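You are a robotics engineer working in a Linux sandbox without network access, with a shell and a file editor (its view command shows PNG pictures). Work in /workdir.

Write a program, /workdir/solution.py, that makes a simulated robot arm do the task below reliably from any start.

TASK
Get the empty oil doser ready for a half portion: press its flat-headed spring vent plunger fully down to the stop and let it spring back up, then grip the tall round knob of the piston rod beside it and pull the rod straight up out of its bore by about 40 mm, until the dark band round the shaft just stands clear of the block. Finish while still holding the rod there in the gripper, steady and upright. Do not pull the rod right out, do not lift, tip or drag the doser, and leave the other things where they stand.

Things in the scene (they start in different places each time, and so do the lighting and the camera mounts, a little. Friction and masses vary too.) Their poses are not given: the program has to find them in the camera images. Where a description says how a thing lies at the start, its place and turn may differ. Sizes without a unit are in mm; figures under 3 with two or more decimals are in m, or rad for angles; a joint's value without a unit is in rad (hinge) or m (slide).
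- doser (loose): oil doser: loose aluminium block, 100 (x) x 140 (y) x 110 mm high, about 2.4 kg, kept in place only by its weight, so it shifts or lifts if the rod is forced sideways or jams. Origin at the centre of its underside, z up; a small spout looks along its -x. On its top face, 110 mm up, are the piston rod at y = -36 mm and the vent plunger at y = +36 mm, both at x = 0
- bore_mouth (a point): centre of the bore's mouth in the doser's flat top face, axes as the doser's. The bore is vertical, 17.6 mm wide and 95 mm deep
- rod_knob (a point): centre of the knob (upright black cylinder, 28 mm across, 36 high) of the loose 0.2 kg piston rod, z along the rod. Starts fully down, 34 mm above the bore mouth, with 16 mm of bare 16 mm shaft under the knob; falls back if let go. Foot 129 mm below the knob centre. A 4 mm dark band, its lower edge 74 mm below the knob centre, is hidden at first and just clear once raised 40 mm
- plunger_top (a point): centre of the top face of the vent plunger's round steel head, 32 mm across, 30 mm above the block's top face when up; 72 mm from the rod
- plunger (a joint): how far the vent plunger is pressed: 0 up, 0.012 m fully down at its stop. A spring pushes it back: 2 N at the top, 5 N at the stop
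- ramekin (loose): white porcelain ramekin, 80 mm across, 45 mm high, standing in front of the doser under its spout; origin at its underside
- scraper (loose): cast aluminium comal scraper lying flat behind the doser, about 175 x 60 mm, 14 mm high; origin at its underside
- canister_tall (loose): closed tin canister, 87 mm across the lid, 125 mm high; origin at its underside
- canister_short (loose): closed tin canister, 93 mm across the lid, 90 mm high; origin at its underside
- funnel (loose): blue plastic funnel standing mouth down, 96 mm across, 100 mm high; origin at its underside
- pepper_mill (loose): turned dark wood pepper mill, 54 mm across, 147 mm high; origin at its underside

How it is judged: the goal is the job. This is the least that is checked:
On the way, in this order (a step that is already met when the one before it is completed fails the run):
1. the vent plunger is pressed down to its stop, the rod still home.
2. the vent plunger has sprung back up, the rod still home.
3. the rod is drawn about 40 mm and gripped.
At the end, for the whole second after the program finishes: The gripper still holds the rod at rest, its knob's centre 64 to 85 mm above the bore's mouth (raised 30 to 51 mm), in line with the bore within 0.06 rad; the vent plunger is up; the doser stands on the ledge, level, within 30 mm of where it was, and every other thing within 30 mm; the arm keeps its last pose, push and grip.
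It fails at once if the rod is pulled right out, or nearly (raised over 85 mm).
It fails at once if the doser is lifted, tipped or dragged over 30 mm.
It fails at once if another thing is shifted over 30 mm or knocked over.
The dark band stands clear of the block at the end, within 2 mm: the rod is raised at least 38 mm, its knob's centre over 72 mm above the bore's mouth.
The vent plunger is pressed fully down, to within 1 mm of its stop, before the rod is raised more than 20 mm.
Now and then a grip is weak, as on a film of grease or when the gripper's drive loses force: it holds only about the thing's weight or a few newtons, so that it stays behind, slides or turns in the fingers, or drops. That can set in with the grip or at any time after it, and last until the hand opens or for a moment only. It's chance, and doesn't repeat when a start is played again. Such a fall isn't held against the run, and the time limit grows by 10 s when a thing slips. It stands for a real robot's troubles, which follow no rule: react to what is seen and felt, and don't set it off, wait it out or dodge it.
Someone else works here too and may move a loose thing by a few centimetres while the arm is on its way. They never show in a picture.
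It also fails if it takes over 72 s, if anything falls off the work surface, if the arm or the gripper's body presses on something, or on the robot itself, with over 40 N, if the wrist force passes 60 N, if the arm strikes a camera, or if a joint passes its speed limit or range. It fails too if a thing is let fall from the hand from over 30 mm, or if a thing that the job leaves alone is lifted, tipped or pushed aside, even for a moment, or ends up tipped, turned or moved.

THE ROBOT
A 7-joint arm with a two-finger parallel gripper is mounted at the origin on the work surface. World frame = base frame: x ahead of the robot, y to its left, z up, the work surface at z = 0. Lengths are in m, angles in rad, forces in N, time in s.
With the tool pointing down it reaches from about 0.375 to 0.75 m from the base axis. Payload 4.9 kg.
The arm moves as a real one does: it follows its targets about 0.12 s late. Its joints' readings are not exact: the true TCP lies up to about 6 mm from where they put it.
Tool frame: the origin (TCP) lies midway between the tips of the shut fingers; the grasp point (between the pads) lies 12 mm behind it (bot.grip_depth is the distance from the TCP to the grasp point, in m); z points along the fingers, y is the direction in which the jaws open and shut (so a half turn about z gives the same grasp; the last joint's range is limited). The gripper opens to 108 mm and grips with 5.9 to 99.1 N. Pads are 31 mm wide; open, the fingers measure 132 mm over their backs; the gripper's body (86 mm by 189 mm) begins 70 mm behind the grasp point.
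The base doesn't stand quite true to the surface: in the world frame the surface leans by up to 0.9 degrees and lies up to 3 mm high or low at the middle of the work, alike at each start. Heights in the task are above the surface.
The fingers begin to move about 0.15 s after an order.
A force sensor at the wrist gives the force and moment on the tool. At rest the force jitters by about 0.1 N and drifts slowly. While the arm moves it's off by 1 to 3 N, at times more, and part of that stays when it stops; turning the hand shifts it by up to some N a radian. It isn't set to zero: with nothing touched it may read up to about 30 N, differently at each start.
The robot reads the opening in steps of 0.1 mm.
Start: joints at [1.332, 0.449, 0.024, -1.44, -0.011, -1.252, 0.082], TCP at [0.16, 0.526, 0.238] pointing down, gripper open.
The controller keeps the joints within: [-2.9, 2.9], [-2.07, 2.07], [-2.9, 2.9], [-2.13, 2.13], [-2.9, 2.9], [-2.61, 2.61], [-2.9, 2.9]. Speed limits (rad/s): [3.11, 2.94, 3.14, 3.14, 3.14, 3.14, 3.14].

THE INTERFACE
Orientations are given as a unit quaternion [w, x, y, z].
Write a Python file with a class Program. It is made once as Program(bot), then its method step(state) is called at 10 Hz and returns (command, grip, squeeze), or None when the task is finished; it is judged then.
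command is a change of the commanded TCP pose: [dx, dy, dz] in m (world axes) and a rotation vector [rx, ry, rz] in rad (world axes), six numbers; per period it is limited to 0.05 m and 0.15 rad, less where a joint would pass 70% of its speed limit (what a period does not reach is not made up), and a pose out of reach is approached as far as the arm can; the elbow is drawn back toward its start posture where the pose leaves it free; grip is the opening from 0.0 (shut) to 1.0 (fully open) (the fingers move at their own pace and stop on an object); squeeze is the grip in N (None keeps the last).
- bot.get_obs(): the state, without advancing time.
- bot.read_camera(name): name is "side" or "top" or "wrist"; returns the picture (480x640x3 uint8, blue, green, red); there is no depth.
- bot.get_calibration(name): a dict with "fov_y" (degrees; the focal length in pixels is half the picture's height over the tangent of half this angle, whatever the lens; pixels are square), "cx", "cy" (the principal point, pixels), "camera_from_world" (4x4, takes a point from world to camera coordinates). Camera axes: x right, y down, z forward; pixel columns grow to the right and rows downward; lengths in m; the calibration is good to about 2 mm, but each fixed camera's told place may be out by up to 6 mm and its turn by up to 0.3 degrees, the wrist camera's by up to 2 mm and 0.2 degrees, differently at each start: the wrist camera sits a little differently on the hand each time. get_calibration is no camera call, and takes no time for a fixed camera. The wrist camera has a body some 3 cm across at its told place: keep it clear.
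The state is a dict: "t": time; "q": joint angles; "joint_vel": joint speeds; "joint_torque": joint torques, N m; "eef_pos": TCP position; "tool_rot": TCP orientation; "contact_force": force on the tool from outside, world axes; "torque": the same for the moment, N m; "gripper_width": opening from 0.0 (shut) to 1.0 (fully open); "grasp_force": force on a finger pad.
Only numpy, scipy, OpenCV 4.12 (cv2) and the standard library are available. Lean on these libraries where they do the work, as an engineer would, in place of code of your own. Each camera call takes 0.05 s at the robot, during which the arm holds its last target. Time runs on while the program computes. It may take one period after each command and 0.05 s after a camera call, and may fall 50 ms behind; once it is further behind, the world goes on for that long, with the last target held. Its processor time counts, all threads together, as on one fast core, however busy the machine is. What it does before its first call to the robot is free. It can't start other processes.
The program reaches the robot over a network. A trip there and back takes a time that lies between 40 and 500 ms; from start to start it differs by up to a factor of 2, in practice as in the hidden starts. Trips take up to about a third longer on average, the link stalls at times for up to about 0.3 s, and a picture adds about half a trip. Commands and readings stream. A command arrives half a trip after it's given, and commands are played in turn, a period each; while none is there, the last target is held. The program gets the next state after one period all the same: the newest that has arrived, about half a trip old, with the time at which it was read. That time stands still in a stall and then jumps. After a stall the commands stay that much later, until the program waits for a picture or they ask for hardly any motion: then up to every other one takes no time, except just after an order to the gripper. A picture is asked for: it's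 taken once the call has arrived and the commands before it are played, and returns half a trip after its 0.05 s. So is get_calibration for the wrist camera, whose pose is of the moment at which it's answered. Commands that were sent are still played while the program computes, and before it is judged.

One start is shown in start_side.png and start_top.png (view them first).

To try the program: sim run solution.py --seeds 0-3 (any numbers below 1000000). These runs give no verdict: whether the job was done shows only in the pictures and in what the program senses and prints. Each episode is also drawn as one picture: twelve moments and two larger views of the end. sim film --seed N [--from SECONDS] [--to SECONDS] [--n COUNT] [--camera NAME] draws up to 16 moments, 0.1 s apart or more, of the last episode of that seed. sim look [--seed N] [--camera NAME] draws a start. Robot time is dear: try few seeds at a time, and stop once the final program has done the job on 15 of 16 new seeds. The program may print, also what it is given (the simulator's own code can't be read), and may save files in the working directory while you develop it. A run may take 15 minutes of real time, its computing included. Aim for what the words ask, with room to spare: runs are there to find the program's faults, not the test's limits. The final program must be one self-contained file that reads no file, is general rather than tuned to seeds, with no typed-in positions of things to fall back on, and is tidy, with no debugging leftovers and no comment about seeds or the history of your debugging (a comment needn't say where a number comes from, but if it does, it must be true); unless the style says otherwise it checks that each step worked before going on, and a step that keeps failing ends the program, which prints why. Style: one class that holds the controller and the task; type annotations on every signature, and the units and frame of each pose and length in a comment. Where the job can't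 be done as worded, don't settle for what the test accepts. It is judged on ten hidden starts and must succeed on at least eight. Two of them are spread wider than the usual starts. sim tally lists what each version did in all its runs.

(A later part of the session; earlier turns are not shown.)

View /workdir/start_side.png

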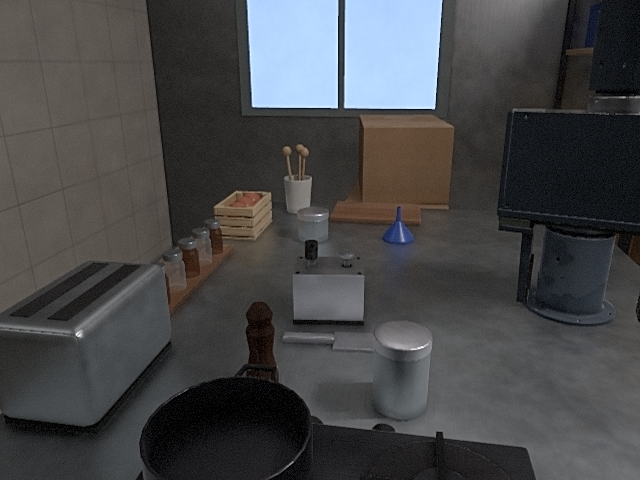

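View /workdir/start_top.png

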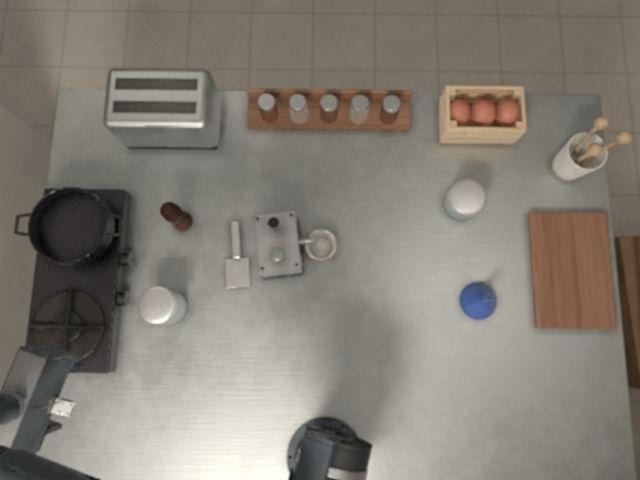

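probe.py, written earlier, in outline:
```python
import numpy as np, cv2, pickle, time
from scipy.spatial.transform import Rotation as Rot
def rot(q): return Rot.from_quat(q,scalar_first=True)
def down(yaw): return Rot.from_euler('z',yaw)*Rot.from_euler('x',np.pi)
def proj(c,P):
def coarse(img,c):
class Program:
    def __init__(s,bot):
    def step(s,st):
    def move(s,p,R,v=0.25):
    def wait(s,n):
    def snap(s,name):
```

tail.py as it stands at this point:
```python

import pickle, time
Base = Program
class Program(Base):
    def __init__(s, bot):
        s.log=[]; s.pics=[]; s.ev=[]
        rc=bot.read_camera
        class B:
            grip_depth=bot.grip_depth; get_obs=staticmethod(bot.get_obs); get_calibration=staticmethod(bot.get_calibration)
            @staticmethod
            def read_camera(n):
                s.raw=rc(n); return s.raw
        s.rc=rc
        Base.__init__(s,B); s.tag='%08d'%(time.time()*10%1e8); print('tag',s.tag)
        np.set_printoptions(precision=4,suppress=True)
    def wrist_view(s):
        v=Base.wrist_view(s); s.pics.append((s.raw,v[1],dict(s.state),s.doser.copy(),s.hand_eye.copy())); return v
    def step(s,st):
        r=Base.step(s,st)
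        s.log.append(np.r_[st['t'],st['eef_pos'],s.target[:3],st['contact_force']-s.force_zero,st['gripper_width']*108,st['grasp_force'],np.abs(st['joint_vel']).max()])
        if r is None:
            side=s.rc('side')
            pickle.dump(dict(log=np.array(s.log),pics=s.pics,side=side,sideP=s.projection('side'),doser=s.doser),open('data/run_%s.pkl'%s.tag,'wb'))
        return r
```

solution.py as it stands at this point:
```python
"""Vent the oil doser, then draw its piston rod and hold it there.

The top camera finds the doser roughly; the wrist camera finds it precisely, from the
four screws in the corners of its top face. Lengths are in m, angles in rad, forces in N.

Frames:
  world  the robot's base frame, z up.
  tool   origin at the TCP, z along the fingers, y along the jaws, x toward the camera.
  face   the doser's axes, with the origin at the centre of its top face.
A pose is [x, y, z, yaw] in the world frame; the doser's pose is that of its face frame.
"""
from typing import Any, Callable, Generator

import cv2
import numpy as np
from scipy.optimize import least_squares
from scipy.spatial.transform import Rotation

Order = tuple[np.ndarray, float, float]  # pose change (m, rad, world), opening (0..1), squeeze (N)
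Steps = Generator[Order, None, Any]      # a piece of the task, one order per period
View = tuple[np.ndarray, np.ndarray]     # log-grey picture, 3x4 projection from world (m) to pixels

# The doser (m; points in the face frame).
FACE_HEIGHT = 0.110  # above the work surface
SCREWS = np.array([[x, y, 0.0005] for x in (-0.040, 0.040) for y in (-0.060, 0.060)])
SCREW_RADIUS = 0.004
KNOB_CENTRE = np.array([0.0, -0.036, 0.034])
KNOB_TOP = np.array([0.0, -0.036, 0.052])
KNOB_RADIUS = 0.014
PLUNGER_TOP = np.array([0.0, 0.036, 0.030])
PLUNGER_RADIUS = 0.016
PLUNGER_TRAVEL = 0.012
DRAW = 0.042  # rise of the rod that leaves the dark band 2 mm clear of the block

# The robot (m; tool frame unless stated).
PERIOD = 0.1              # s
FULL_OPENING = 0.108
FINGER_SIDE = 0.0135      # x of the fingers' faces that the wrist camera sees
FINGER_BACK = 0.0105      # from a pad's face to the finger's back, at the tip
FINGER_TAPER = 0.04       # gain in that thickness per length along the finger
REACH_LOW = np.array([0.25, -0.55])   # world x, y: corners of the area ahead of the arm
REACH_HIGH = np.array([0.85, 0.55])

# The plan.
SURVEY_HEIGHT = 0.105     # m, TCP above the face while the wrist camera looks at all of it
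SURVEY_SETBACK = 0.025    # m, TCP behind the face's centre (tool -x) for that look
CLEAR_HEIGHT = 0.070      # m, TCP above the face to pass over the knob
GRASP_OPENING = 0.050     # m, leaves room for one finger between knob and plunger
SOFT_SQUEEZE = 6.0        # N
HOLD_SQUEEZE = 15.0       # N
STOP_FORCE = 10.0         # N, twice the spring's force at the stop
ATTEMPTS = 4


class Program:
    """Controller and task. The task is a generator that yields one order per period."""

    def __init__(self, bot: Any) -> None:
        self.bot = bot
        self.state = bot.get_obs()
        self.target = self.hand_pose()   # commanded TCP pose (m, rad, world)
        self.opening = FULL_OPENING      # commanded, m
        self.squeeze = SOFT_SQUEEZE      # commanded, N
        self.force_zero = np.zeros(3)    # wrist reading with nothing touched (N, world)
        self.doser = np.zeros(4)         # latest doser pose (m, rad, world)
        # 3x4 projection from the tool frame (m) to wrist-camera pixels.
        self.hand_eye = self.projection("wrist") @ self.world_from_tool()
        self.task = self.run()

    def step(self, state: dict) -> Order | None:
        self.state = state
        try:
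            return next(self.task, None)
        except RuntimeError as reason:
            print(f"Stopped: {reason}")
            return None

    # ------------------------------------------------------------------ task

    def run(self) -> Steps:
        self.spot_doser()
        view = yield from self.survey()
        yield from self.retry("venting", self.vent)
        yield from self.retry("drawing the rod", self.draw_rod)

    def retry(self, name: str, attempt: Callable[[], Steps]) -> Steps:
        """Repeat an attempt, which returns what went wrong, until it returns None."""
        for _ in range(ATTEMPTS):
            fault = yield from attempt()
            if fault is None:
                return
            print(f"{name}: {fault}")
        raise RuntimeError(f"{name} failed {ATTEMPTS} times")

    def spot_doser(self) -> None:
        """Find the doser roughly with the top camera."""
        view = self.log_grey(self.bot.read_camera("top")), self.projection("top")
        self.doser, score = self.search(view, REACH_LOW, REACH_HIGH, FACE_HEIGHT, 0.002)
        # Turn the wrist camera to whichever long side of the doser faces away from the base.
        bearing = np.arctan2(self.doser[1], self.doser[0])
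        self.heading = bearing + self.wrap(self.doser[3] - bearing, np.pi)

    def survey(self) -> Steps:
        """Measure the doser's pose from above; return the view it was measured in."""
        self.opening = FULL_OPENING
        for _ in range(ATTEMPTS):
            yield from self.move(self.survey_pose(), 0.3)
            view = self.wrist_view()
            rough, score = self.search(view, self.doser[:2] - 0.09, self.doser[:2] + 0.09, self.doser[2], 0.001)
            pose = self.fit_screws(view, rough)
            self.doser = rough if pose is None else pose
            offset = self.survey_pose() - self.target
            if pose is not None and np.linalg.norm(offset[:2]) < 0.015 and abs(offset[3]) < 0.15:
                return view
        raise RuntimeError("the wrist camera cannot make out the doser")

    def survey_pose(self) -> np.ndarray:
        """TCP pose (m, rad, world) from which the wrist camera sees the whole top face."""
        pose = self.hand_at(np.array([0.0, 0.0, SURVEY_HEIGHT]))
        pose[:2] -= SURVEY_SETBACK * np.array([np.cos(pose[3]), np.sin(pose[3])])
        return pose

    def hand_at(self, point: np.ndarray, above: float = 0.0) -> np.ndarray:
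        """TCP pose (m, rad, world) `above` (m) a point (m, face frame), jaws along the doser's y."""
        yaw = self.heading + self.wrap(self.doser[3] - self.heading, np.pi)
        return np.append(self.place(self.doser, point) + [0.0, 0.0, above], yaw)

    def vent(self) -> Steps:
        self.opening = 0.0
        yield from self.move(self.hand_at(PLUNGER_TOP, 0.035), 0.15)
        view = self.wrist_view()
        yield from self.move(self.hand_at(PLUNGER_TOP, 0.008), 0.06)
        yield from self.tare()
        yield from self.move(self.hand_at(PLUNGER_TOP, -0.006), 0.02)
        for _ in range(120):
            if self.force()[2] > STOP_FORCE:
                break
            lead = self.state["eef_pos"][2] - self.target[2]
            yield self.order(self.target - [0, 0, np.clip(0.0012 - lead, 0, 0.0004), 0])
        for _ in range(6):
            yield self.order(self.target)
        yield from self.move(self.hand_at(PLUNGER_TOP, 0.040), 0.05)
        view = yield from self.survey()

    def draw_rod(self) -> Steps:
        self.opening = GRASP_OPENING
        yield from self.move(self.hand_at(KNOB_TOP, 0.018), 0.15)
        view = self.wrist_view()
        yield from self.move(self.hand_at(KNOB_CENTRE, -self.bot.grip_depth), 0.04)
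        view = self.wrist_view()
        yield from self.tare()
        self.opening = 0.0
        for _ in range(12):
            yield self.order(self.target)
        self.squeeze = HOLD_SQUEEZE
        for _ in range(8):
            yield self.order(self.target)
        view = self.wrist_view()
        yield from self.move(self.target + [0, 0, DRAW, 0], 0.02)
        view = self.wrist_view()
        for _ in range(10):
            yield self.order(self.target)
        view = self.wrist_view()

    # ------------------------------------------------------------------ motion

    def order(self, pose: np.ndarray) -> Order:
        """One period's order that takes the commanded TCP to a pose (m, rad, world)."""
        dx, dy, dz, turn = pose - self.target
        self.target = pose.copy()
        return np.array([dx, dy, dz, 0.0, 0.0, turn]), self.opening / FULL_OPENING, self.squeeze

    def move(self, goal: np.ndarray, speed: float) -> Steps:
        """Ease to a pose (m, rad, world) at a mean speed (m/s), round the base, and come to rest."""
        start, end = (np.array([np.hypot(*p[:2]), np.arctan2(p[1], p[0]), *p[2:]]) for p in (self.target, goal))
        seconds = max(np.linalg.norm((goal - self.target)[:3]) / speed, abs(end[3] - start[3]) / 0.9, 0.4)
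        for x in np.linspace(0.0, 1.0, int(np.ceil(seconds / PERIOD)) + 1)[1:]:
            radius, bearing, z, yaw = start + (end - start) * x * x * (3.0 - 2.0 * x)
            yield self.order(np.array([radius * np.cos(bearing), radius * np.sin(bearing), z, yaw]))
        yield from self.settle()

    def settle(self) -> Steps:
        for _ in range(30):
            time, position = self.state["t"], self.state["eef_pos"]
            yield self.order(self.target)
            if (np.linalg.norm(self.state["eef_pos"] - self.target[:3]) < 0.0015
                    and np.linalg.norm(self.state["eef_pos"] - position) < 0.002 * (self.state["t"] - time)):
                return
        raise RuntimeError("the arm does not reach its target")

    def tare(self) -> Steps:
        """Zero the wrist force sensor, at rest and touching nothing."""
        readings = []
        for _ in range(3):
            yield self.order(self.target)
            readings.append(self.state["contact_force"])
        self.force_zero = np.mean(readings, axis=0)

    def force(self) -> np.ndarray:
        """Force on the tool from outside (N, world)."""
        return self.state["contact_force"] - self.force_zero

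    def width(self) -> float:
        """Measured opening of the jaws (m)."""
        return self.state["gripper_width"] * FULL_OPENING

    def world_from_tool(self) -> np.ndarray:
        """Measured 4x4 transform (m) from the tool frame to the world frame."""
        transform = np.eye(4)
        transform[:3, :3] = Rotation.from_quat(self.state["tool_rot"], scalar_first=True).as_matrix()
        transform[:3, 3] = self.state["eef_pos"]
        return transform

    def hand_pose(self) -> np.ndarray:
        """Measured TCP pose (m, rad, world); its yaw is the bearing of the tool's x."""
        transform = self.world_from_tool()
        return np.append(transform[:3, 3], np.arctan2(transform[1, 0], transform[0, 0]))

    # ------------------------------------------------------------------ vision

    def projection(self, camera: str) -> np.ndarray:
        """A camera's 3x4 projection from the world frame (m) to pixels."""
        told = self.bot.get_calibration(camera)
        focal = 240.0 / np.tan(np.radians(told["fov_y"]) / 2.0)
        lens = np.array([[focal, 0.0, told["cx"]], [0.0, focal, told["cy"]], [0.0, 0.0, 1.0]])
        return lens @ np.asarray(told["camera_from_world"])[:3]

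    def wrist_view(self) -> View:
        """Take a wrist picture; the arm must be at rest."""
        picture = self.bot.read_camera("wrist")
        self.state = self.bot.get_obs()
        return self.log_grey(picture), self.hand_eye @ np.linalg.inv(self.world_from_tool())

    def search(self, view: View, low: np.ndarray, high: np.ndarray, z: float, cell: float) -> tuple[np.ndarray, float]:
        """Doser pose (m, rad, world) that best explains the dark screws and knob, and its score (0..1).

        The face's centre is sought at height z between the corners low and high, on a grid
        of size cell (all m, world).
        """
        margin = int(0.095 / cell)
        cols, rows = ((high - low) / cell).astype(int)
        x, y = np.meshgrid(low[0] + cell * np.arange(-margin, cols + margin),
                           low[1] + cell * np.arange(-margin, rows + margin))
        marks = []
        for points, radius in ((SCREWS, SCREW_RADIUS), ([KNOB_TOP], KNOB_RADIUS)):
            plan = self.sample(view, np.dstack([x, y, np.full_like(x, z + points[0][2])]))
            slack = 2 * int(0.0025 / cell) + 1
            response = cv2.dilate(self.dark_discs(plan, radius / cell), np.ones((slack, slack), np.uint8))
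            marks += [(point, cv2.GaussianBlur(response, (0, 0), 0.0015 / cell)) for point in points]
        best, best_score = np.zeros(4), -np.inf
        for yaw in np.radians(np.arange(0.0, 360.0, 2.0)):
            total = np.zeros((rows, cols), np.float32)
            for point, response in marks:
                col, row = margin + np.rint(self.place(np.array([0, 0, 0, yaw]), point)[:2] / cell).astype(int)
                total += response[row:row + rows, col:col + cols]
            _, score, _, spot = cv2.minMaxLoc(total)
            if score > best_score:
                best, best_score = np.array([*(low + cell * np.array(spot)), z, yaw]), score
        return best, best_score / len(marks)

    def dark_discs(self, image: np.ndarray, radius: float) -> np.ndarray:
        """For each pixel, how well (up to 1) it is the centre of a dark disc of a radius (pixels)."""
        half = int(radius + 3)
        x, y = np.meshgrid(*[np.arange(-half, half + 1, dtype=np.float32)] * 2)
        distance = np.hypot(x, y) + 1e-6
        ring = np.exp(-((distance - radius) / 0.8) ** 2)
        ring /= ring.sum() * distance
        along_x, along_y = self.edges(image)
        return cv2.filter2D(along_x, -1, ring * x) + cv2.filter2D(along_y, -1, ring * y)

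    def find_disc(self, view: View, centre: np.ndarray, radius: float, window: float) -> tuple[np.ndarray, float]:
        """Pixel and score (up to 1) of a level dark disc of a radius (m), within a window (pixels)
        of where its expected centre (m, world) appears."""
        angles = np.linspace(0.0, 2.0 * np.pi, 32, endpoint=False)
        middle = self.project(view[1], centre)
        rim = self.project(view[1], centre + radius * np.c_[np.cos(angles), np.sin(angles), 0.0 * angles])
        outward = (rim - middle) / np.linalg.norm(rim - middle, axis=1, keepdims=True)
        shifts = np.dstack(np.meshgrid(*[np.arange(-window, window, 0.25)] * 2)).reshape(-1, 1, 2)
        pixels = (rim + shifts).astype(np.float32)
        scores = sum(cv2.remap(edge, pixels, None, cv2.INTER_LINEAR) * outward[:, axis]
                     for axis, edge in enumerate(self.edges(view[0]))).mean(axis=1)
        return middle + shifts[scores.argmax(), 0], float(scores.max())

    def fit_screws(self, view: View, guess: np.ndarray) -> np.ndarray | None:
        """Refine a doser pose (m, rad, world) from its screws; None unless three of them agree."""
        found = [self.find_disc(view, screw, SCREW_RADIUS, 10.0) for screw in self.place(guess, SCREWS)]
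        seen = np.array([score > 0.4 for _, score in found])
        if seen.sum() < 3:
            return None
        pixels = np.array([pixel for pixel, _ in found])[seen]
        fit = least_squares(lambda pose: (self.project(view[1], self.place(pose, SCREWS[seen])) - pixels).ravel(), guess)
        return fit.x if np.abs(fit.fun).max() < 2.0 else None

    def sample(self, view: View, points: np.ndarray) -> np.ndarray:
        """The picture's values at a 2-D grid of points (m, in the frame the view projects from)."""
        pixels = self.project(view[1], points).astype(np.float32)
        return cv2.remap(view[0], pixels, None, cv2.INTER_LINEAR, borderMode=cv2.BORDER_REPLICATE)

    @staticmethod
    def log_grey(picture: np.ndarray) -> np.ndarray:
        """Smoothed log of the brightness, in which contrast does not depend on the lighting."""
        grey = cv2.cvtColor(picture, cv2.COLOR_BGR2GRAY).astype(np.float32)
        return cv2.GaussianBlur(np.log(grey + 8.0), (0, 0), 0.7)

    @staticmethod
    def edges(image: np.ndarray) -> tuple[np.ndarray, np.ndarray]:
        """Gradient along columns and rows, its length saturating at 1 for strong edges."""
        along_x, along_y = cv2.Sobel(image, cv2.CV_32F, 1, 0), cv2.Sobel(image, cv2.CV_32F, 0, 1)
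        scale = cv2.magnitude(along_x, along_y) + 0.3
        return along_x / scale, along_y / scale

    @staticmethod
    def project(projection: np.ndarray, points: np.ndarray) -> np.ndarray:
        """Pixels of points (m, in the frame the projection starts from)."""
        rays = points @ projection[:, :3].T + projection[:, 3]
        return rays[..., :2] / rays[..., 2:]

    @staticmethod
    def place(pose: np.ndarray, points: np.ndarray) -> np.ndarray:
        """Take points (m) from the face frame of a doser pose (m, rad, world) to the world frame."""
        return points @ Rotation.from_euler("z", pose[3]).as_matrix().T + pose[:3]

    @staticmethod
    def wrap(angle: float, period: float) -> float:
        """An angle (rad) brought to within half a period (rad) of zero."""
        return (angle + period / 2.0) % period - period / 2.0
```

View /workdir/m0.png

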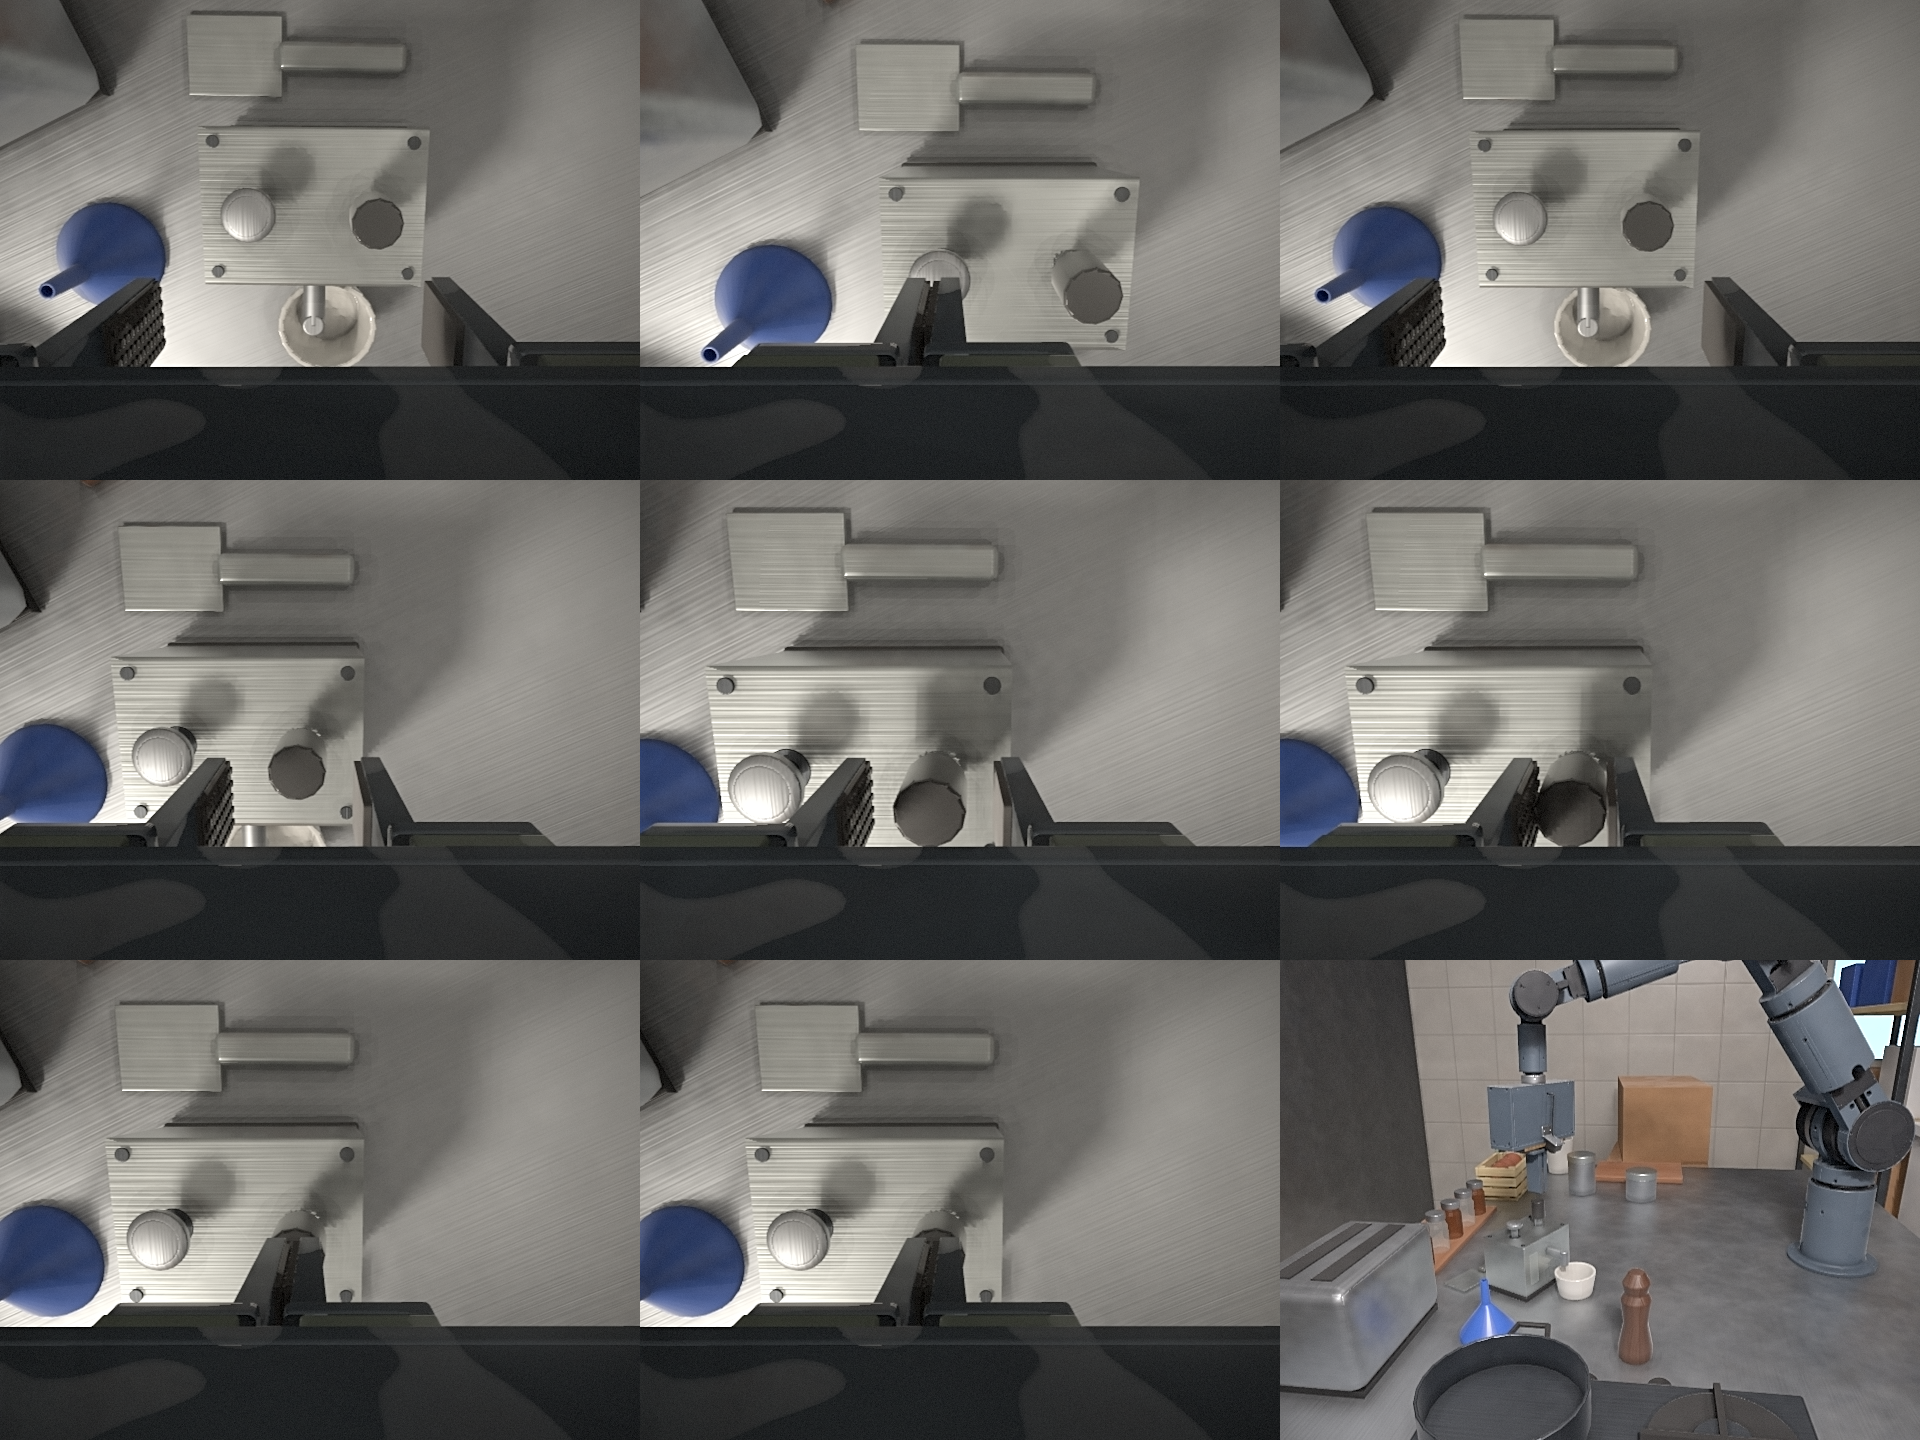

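```bash
cd /workdir; cat > cal.py <<'E'
import pickle,glob,numpy as np,cv2
from solution import *
import probe
np.set_printoptions(precision=3,suppress=True,linewidth=150)
P=Program.__new__(Program); sets=[]
f=240/np.tan(np.radians(53.23851701113334/2)); c0=np.array([321.986,250.26]); K=np.array([[f,0,c0[0]],[0,f,c0[1]],[0,0,1]])
def obs(views,pose):
    o=[]
    for v in views:
        for i,s in enumerate(P.place(pose,SCREWS)):
            px,sc=P.find_disc(v,s,.004,10)
            if sc>.55: o.append((v[1],i,px))
    return o
for fn in sorted(glob.glob('data/probe_*.pkl')):
    r=pickle.load(open(fn,'rb')); W=[x for x in r if x[0]=='wrist']
    V=[(P.log_grey(x[1]),K@x[2]['camera_from_world'][:3]) for x in (W[0],W[1],W[2],W[4])]
    _,p,a=probe.coarse(r[0][1],r[0][2])[0]; g,sc=P.search(V[0],p[:2]-.05,p[:2]+.05,.11,.001); pose=P.fit_screws(V[0],g); print(sc,pose)
    sets.append((pose,obs(V,pose)))
for fn in sorted(glob.glob('data/run_*.pkl'))[1:]:
    d=pickle.load(open(fn,'rb')); sets.append((d['doser'],obs([(P.log_grey(p[0]),p[1]) for p in d['pics'][:7]],d['doser'])))
for pose,o in sets:
  for usek in (0,1):
    def res(x):
        R=Rotation.from_euler('xyz',[x[4],x[5],x[3]]); S=R.apply(np.sign(SCREWS)*[x[6],x[7],0])+x[:3]; out=[]
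        for M,i,px in o:
            u=(P.project(M,S[i])-c0)/f; out.append(u*(1+usek*x[8]*u@u)*f+c0-px)
        return np.concatenate(out)
    z=least_squares(res,np.r_[pose,0,0,.04,.06,0],loss='soft_l1',f_scale=.5)
    print(len(o),'dz',round((z.x[2]-pose[2])*1e3,1),'tilt',np.degrees(z.x[4:6]),'ab',z.x[6:8]*1e3,'k',z.x[8].round(3),'rms',z.fun.std().round(2))
E
python3 cal.py
```

```text
0.8090818405151368 [0.514 0.013 0.116 6.185]
0.8015305519104003 [ 0.539 -0.03   0.117  4.026]
0.7393799304962159 [0.631 0.178 0.113 5.853]
15 dz -5.7 tilt [-1.144  0.403] ab [40.911 60.891] k 0.0 rms 0.36
15 dz -6.3 tilt [-1.224  0.405] ab [40.937 60.935] k 0.013 rms 0.36
14 dz -6.0 tilt [ 0.183 -0.893] ab [41.02 61.01] k 0.0 rms 0.34
14 dz -5.7 tilt [ 0.252 -0.849] ab [41.014 61.009] k -0.012 rms 0.34
15 dz -7.2 tilt [-1.26   0.405] ab [41.044 61.236] k 0.0 rms 0.34
15 dz -7.4 tilt [-1.297  0.443] ab [41.051 61.242] k 0.007 rms 0.34
23 dz -4.2 tilt [-1.294 -0.197] ab [40.818 60.811] k 0.0 rms 1.4
23 dz -4.6 tilt [-1.364 -0.141] ab [40.834 60.857] k 0.008 rms 1.39
```

```bash
cd /workdir; python3 - <<'E'
s=open('solution.py').read()
s=s.replace("for x in (-0.040, 0.040) for y in (-0.060, 0.060)","for x in (-0.041, 0.041) for y in (-0.061, 0.061)")
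a=s.index("REACH_LOW ="); b=s.index("class Program")
s=s[:a]+'''REACH = 0.82              # from the base axis, beyond which the doser could not be worked on

# The plan.
SURVEY_HEIGHT = 0.105     # m, TCP above the face while the wrist camera looks at all of it
SURVEY_SETBACK = 0.025    # m, TCP behind the face's centre (tool -x) for that look
CLEAR_HEIGHT = 0.070      # m, TCP above the face to pass over the knob
GRASP_OPENING = 0.050     # m, leaves room for one finger between knob and plunger
SOFT_SQUEEZE = 6.0        # N, too weak to drag the doser
HOLD_SQUEEZE = 20.0       # N
STOP_FORCE = 10.0         # N, twice the spring's force at the stop
JAM_FORCE = 9.0           # N, well over the rod's weight and well under the doser's
SIDE_FORCE = 3.0          # N, sideways force above which the hand gives way
SIDE_YIELD = 1e-5         # m per period for each N above that
MAX_SLIP = 0.002          # m, of the knob in the fingers
ATTEMPTS = 4


'''+s[b:]
s=s.replace('''        self.doser = np.zeros(4)         # latest doser pose (m, rad, world)
''','''        self.doser = np.zeros(4)         # latest doser pose (m, rad, world)
        self.heading = 0.0               # rough yaw of the hand over the doser (rad, world)
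        self.plunger_up = np.zeros(0)    # how the plunger's head looks before it is pressed
''')
a=s.index("    def run(self)"); b=s.index("    # ------------------------------------------------------------------ motion")
s=s[:a]+'''    def run(self) -> Steps:
        self.spot_doser()
        view = yield from self.survey()
        self.plunger_up = self.sample(view, self.plunger_grid())
        yield from self.retry("Venting", self.vent)
        yield from self.retry("Drawing the rod", self.draw_rod)

    def retry(self, name: str, attempt: Callable[[], Steps]) -> Steps:
        """Repeat an attempt, which returns what went wrong, until it returns None."""
        for _ in range(ATTEMPTS):
            fault = yield from attempt()
            if fault is None:
                return
            print(f"{name}: {fault}")
            yield from self.survey()
        raise RuntimeError(f"{name} failed {ATTEMPTS} times")

    def spot_doser(self) -> None:
        """Find the doser roughly with the top camera, anywhere in reach ahead of the base."""
        view = self.log_grey(self.bot.read_camera("top")), self.projection("top")
        self.doser, score = self.search(view, np.array([0.3, -0.6 * REACH]), np.array([REACH, 0.6 * REACH]),
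                                        FACE_HEIGHT, 0.002)
        if score < 0.4:
            raise RuntimeError("the top camera does not see the doser")
        # Turn the wrist camera to whichever long side of the doser faces away from the base.
        bearing = np.arctan2(self.doser[1], self.doser[0])
        self.heading = bearing + self.wrap(self.doser[3] - bearing, np.pi)

    def survey(self) -> Steps:
        """Measure the doser's pose from above; return the view it was measured in."""
        self.opening = FULL_OPENING
        for _ in range(ATTEMPTS):
            yield from self.move(self.survey_pose(), 0.3)
            view = self.wrist_view()
            rough, score = self.search(view, self.doser[:2] - 0.1, self.doser[:2] + 0.1, self.doser[2], 0.001)
            if score < 0.4:
                continue
            pose = self.fit_screws(view, rough)
            self.doser = rough if pose is None else pose
            offset = self.survey_pose() - self.target
            if pose is not None and np.linalg.norm(offset[:2]) < 0.015 and abs(offset[3]) < 0.15:
                return view
        raise RuntimeError("the wrist camera cannot make out the doser")

    def vent(self) -> Steps:
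        """Press the plunger to its stop with shut fingers and see that it springs back."""
        self.opening = 0.0
        yield from self.move(self.hand_at(PLUNGER_TOP, 0.035), 0.12)
        if not self.doser_in_place(self.wrist_view()):
            return "the doser has been moved"
        yield from self.move(self.hand_at(PLUNGER_TOP, 0.008), 0.05)
        yield from self.tare()
        yield from self.move(self.hand_at(PLUNGER_TOP, -PLUNGER_TRAVEL / 2), 0.02)
        stop = self.hand_at(PLUNGER_TOP, -PLUNGER_TRAVEL)[2]
        stopped = yield from self.creep(stop - 0.008, 0.0013, lambda: self.force()[2] > STOP_FORCE)
        yield from self.pause(2)
        pressed = stopped and abs(self.state["eef_pos"][2] - stop) < 0.005
        yield from self.rise_clear()
        if not pressed:
            return "the plunger's stop was not felt at the end of its travel"
        view = yield from self.survey()
        drop, likeness = self.find_drop(self.plunger_up, view, self.plunger_grid(), np.array([0.0, 0.0, -1.0]))
        if drop > 0.003:
            return f"the plunger is still {drop * 1000:.0f} mm down"
        return None

    def draw_rod(self) -> Steps:
        """Grip the knob and pull the rod up; if that fails, leave the rod home and the hand clear."""
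        self.opening = GRASP_OPENING
        yield from self.move(self.hand_at(KNOB_TOP, CLEAR_HEIGHT - KNOB_TOP[2]), 0.1)
        view = self.wrist_view()
        if not self.doser_in_place(view):
            return "the doser has been moved"
        # The loose rod leans in its bore, so centre the jaws on the bore's axis, not on the knob.
        grasp = self.hand_at(KNOB_CENTRE, -self.bot.grip_depth)
        grasp[:3] -= self.jaw_offset(view) * self.world_from_tool()[:3, 1]
        yield from self.move(grasp, 0.04)
        fault = yield from self.grip_knob()
        if fault is None:
            fault = yield from self.pull()
        if fault is not None:
            yield from self.put_back(grasp[2])
        return fault

    def grip_knob(self) -> Steps:
        """Close softly, let the hand centre itself on the knob, then squeeze."""
        if not self.doser_in_place(self.wrist_view()):
            return "the doser has been moved"
        yield from self.tare()
        self.opening = 0.0
        for _ in range(25):
            yield self.order(self.target + self.give_way())
            if self.width() < 2 * KNOB_RADIUS + 0.001 and not self.give_way().any():
                break
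        if not self.holding():
            return f"the fingers closed to {self.width() * 1000:.1f} mm, not on the knob"
        self.squeeze = HOLD_SQUEEZE
        for _ in range(12):
            yield self.order(self.target + self.give_way())
            if self.state["grasp_force"] > 0.8 * HOLD_SQUEEZE:
                break
        return None

    def pull(self) -> Steps:
        """Raise the gripped rod, and see that it came along and now rests in the fingers."""
        # The half of the knob's top that is nearer the camera, with its rim (m, tool frame).
        grid = self.level_grid(np.array([0.009, 0.0, KNOB_CENTRE[2] - KNOB_TOP[2] - self.bot.grip_depth]), 0.010, 0.011)
        gripped = self.sample((self.wrist_view()[0], self.hand_eye), grid)
        stopped = yield from self.creep(self.target[2] + DRAW, 0.006,
                                        lambda: not self.holding() or self.force()[2] < -JAM_FORCE)
        if stopped:
            return "the rod jams" if self.holding() else "the knob slid out of the fingers"
        slips = []
        for _ in range(2):
            yield from self.settle()
            slip, likeness = self.find_drop(gripped, (self.wrist_view()[0], self.hand_eye), grid, np.array([0.0, 0.0, 1.0]))
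            slips.append(slip)
            if not self.holding() or likeness < 0.5 or abs(slip) > MAX_SLIP or np.ptp(slips) > 0.0005:
                return "the knob slid in the fingers"
        print(f"Done: the rod is held {(DRAW - slips[-1]) * 1000:.1f} mm up")
        return None

    def put_back(self, grasp_z: float) -> Steps:
        """Set the rod down, at most to the TCP height it was gripped at (m, world), and let go."""
        self.squeeze = SOFT_SQUEEZE
        yield from self.creep(grasp_z, 0.008, lambda: not self.holding() or self.force()[2] > 2 * SIDE_FORCE)
        self.opening = GRASP_OPENING
        for _ in range(20):
            yield self.order(self.target)
            if self.width() > GRASP_OPENING - 0.005:
                break
        yield from self.rise_clear()

    def holding(self) -> bool:
        """Whether the jaws are stopped at the knob's width."""
        return abs(self.width() - 2 * KNOB_RADIUS) < 0.002

    def hand_at(self, point: np.ndarray, above: float) -> np.ndarray:
        """TCP pose (m, rad, world) `above` (m) a point (m, face frame), jaws along the doser's y."""
        yaw = self.heading + self.wrap(self.doser[3] - self.heading, np.pi)
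        return np.append(self.place(self.doser, point) + [0.0, 0.0, above], yaw)

    def survey_pose(self) -> np.ndarray:
        """TCP pose (m, rad, world) from which the wrist camera sees the whole top face."""
        pose = self.hand_at(np.zeros(3), SURVEY_HEIGHT)
        pose[:2] -= SURVEY_SETBACK * np.array([np.cos(pose[3]), np.sin(pose[3])])
        return pose

    def plunger_grid(self) -> np.ndarray:
        """Grid of points (m, world) over the head of the plunger when it is up."""
        return self.place(self.doser, self.level_grid(PLUNGER_TOP, PLUNGER_RADIUS, PLUNGER_RADIUS))

'''+s[b:]
a=s.index("    def settle(self)"); b=s.index("    def tare(self)")
s=s[:a]+'''    def rise_clear(self) -> Steps:
        """Go straight up until the fingertips are above the knob."""
        goal = self.target.copy()
        goal[2] = self.doser[2] + CLEAR_HEIGHT
        yield from self.move(goal, 0.05)

    def creep(self, z: float, lead: float, stop: Callable[[], bool]) -> Steps:
        """Go straight up or down to a TCP height (m, world); return whether `stop` ended it first.

        The target stays within `lead` (m) of the latest measured height, which bounds the
        force on an obstacle however late the readings are.
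        """
        direction = np.sign(z - self.target[2])
        for _ in range(150):
            if stop():
                return True
            remaining = direction * (z - self.target[2])
            if remaining < 1e-6:
                return False
            room = lead - direction * (self.target[2] - self.state["eef_pos"][2])
            advance = np.clip(min(room, remaining), 0.0, lead / 5.0)
            yield self.order(self.target + self.give_way() + [0.0, 0.0, direction * advance, 0.0])
        raise RuntimeError("the hand is stuck")

    def give_way(self) -> np.ndarray:
        """One period's pose change (m, rad, world) that relieves a sideways force."""
        side = self.force()[:2]
        excess = 1.0 - SIDE_FORCE / max(np.linalg.norm(side), SIDE_FORCE)
        return np.append(SIDE_YIELD * excess * side, [0.0, 0.0])

    def settle(self) -> Steps:
        """Wait for the TCP to rest at its target."""
        for _ in range(40):
            time, position = self.state["t"], self.state["eef_pos"]
            yield self.order(self.target)
            if (np.linalg.norm(self.state["eef_pos"] - self.target[:3]) < 0.0015
                    and np.linalg.norm(self.state["eef_pos"] - position) < 0.002 * (self.state["t"] - time)):
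                return
        raise RuntimeError("the arm does not reach its target")

    def pause(self, periods: int) -> Steps:
        for _ in range(periods):
            yield self.order(self.target)

'''+s[b:]
s=s.replace('''        best, best_score = np.zeros(4), -np.inf
''','''        penalty = (np.hypot(x, y) > REACH)[margin:-margin, margin:-margin] * np.float32(-len(marks))
        best, best_score = np.zeros(4), -np.inf
''').replace("total = np.zeros((rows, cols), np.float32)","total = penalty.copy()")
s=s.replace('''    def sample(self''','''    def doser_in_place(self, view: View) -> bool:
        """Whether at least two screws appear where the latest doser pose puts them."""
        matches = 0
        for screw in self.place(self.doser, SCREWS):
            pixel, score = self.find_disc(view, screw, SCREW_RADIUS, 6.0)
            matches += score > 0.4 and np.linalg.norm(pixel - self.project(view[1], screw)) < 5.0
        return matches >= 2

    def jaw_offset(self, view: View) -> float:
        """Where the middle of the open jaws appears (m, tool y): the error of the camera's mount."""
        shifts = np.arange(-0.004, 0.004, 0.0001)
        shift, z = np.meshgrid(shifts, np.arange(-0.050, -0.005, 0.001))
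        back = self.width() / 2.0 + FINGER_BACK - FINGER_TAPER * z
        found = []
        for side in (-1.0, 1.0):
            inside, outside = (self.sample((view[0], self.hand_eye),
                                           np.dstack([np.full_like(z, FINGER_SIDE), side * (back + gap) + shift, z]))
                               for gap in (-0.0004, 0.0004))
            found.append(shifts[np.median(outside - inside, axis=0).argmax()])
        return float(np.mean(found)) if np.ptp(found) < 0.004 else 0.0

    def find_drop(self, patch: np.ndarray, view: View, grid: np.ndarray, down: np.ndarray) -> tuple[float, float]:
        """How far (m) a patch that lay on a grid of points has sunk, and the likeness there (up to 1).

        The grid (m) and the unit vector `down` are in the frame the view projects from.
        """
        drops = np.arange(-0.004, 0.025, 0.0002)
        likeness = [cv2.matchTemplate(self.sample(view, grid + drop * down), patch, cv2.TM_CCOEFF_NORMED).item()
                    for drop in drops]
        return float(drops[np.argmax(likeness)]), max(likeness)

    def sample(self''')
s=s.replace('''    @staticmethod
    def log_grey''','''    @staticmethod
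    def level_grid(centre: np.ndarray, half_x: float, half_y: float) -> np.ndarray:
        """Points on a rectangle of constant z round a centre (all m, in the centre's frame)."""
        x, y = np.meshgrid(np.arange(-half_x, half_x, 0.0004), np.arange(-half_y, half_y, 0.0004))
        return centre + np.dstack([x, y, np.zeros_like(x)])

    @staticmethod
    def log_grey''')
open('solution.py','w').write(s)
t=open('tail.py').read()
t=t.replace("    def step(s,st):",'''    def search(s,*a):
        r=Base.search(s,*a); print('search %.1f'%s.state['t'],r[0],'%.2f'%r[1]); return r
    def find_drop(s,*a):
        r=Base.find_drop(s,*a); print('drop t%.1f %.1f mm like %.2f F'%(s.state['t'],r[0]*1e3,r[1]),s.force().round(1),'g %.1f w %.1f'%(s.state['grasp_force'],s.width()*1e3)); return r
    def jaw_offset(s,*a):
        r=Base.jaw_offset(s,*a); print('jaw %.2f'%(r*1e3)); return r
    def creep(s,z,lead,stop):
        n=len(s.log); t=s.state['t']; r=yield from Base.creep(s,z,lead,stop)
        F=np.array(s.log)[n-1:,7:10]
        print('creep %.1f-%.1f'%(t,s.state['t']),r,'z %.1f'%((s.state['eef_pos'][2]-s.doser[2])*1e3),'side max %.1f Fz %.1f..%.1f'%(np.hypot(F[:,0],F[:,1]).max(),F[:,2].min(),F[:,2].max())); return r
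    def step(s,st):''')
open('tail.py','w').write(t)
E
cat solution.py tail.py > dev.py; sim run dev.py --seeds 0-2
```

```text
seed 0: ran (26.78 s, 0.28 s of it while the program computed)
  peaks (forces smoothed over 0.04 s; joint_speed as a share of its limit): {'wrist_N': 18.87, 'joint_speed': 0.26}
  printed:
    tag 92180005
    search 0.1 [ 0.544  -0.03    0.11    4.0143] 0.66
    search 3.7 [ 0.539  -0.03    0.11    4.0143] 0.81
    creep 8.3-11.8 True z 17.1 side max 3.2 Fz 3.0..7.9
    search 15.0 [ 0.5392 -0.0303  0.1108  4.0143] 0.80
    drop t15.0 0.0 mm like 0.99 F [ 0.1 -0.2 -0.3] g 0.0 w 107.9
    jaw 0.55
    creep 20.2-23.8 False z 61.0 side max 0.6 Fz -2.9..-0.3
    drop t24.7 0.0 mm like 0.98 F [ 0.1 -0.1 -2.6] g 20.0 w 27.7
    drop t25.1 0.0 mm like 0.98 F [ 0.1 -0.  -2.7] g 20.0 w 27.7
    Done: the rod is held 42.0 mm up
seed 1: ran (27.8 s, 0.34 s of it while the program computed)
  peaks (forces smoothed over 0.04 s; joint_speed as a share of its limit): {'wrist_N': 19.78, 'joint_speed': 0.22}
  printed:
    tag 92180006
    search 0.1 [0.632  0.184  0.11   5.8643] 0.65
    search 3.9 [0.632  0.179  0.11   5.8643] 0.73
    creep 8.8-12.6 True z 17.1 side max 3.8 Fz 3.0..9.3
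    search 16.0 [0.6312 0.1794 0.1066 5.8643] 0.75
    drop t16.0 0.6 mm like 1.00 F [-0.2 -0.1 -0. ] g 0.0 w 108.0
    jaw -1.40
    creep 21.2-24.8 False z 61.1 side max 3.0 Fz -3.1..0.3
    drop t25.6 0.0 mm like 0.98 F [ 0.7  1.5 -2.8] g 20.0 w 27.7
    drop t26.0 0.0 mm like 0.98 F [ 0.7  1.6 -2.7] g 20.0 w 27.7
    Done: the rod is held 42.0 mm up
seed 2: ran (26.62 s, 0.37 s of it while the program computed)
  peaks (forces smoothed over 0.04 s; joint_speed as a share of its limit): {'wrist_N': 21.94, 'joint_speed': 0.22}
  printed:
    tag 92180007
    search 0.2 [0.522  0.016  0.11   6.2134] 0.69
    search 3.8 [0.514  0.014  0.11   6.1785] 0.81
    creep 8.3-11.6 True z 17.3 side max 3.2 Fz 3.1..6.3
    search 15.0 [0.5132 0.0138 0.1094 6.1785] 0.81
    drop t15.0 -0.4 mm like 0.96 F [0.1 0.2 0.1] g 0.0 w 108.0
    jaw 0.35
    creep 20.1-23.6 False z 61.2 side max 3.2 Fz -3.6..3.3
    drop t24.4 0.0 mm like 0.98 F [ 0.4  1.7 -2.6] g 20.0 w 27.7
    drop t24.9 0.0 mm like 0.98 F [ 0.3  1.6 -2.6] g 20.0 w 27.7
    Done: the rod is held 42.0 mm up
seed 0 drawn, picture: /workdir/pics/film_9_0.png
seed 1 drawn, picture: /workdir/pics/film_9_1.png
seed 2 drawn, picture: /workdir/pics/film_9_2.png
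3 run
```

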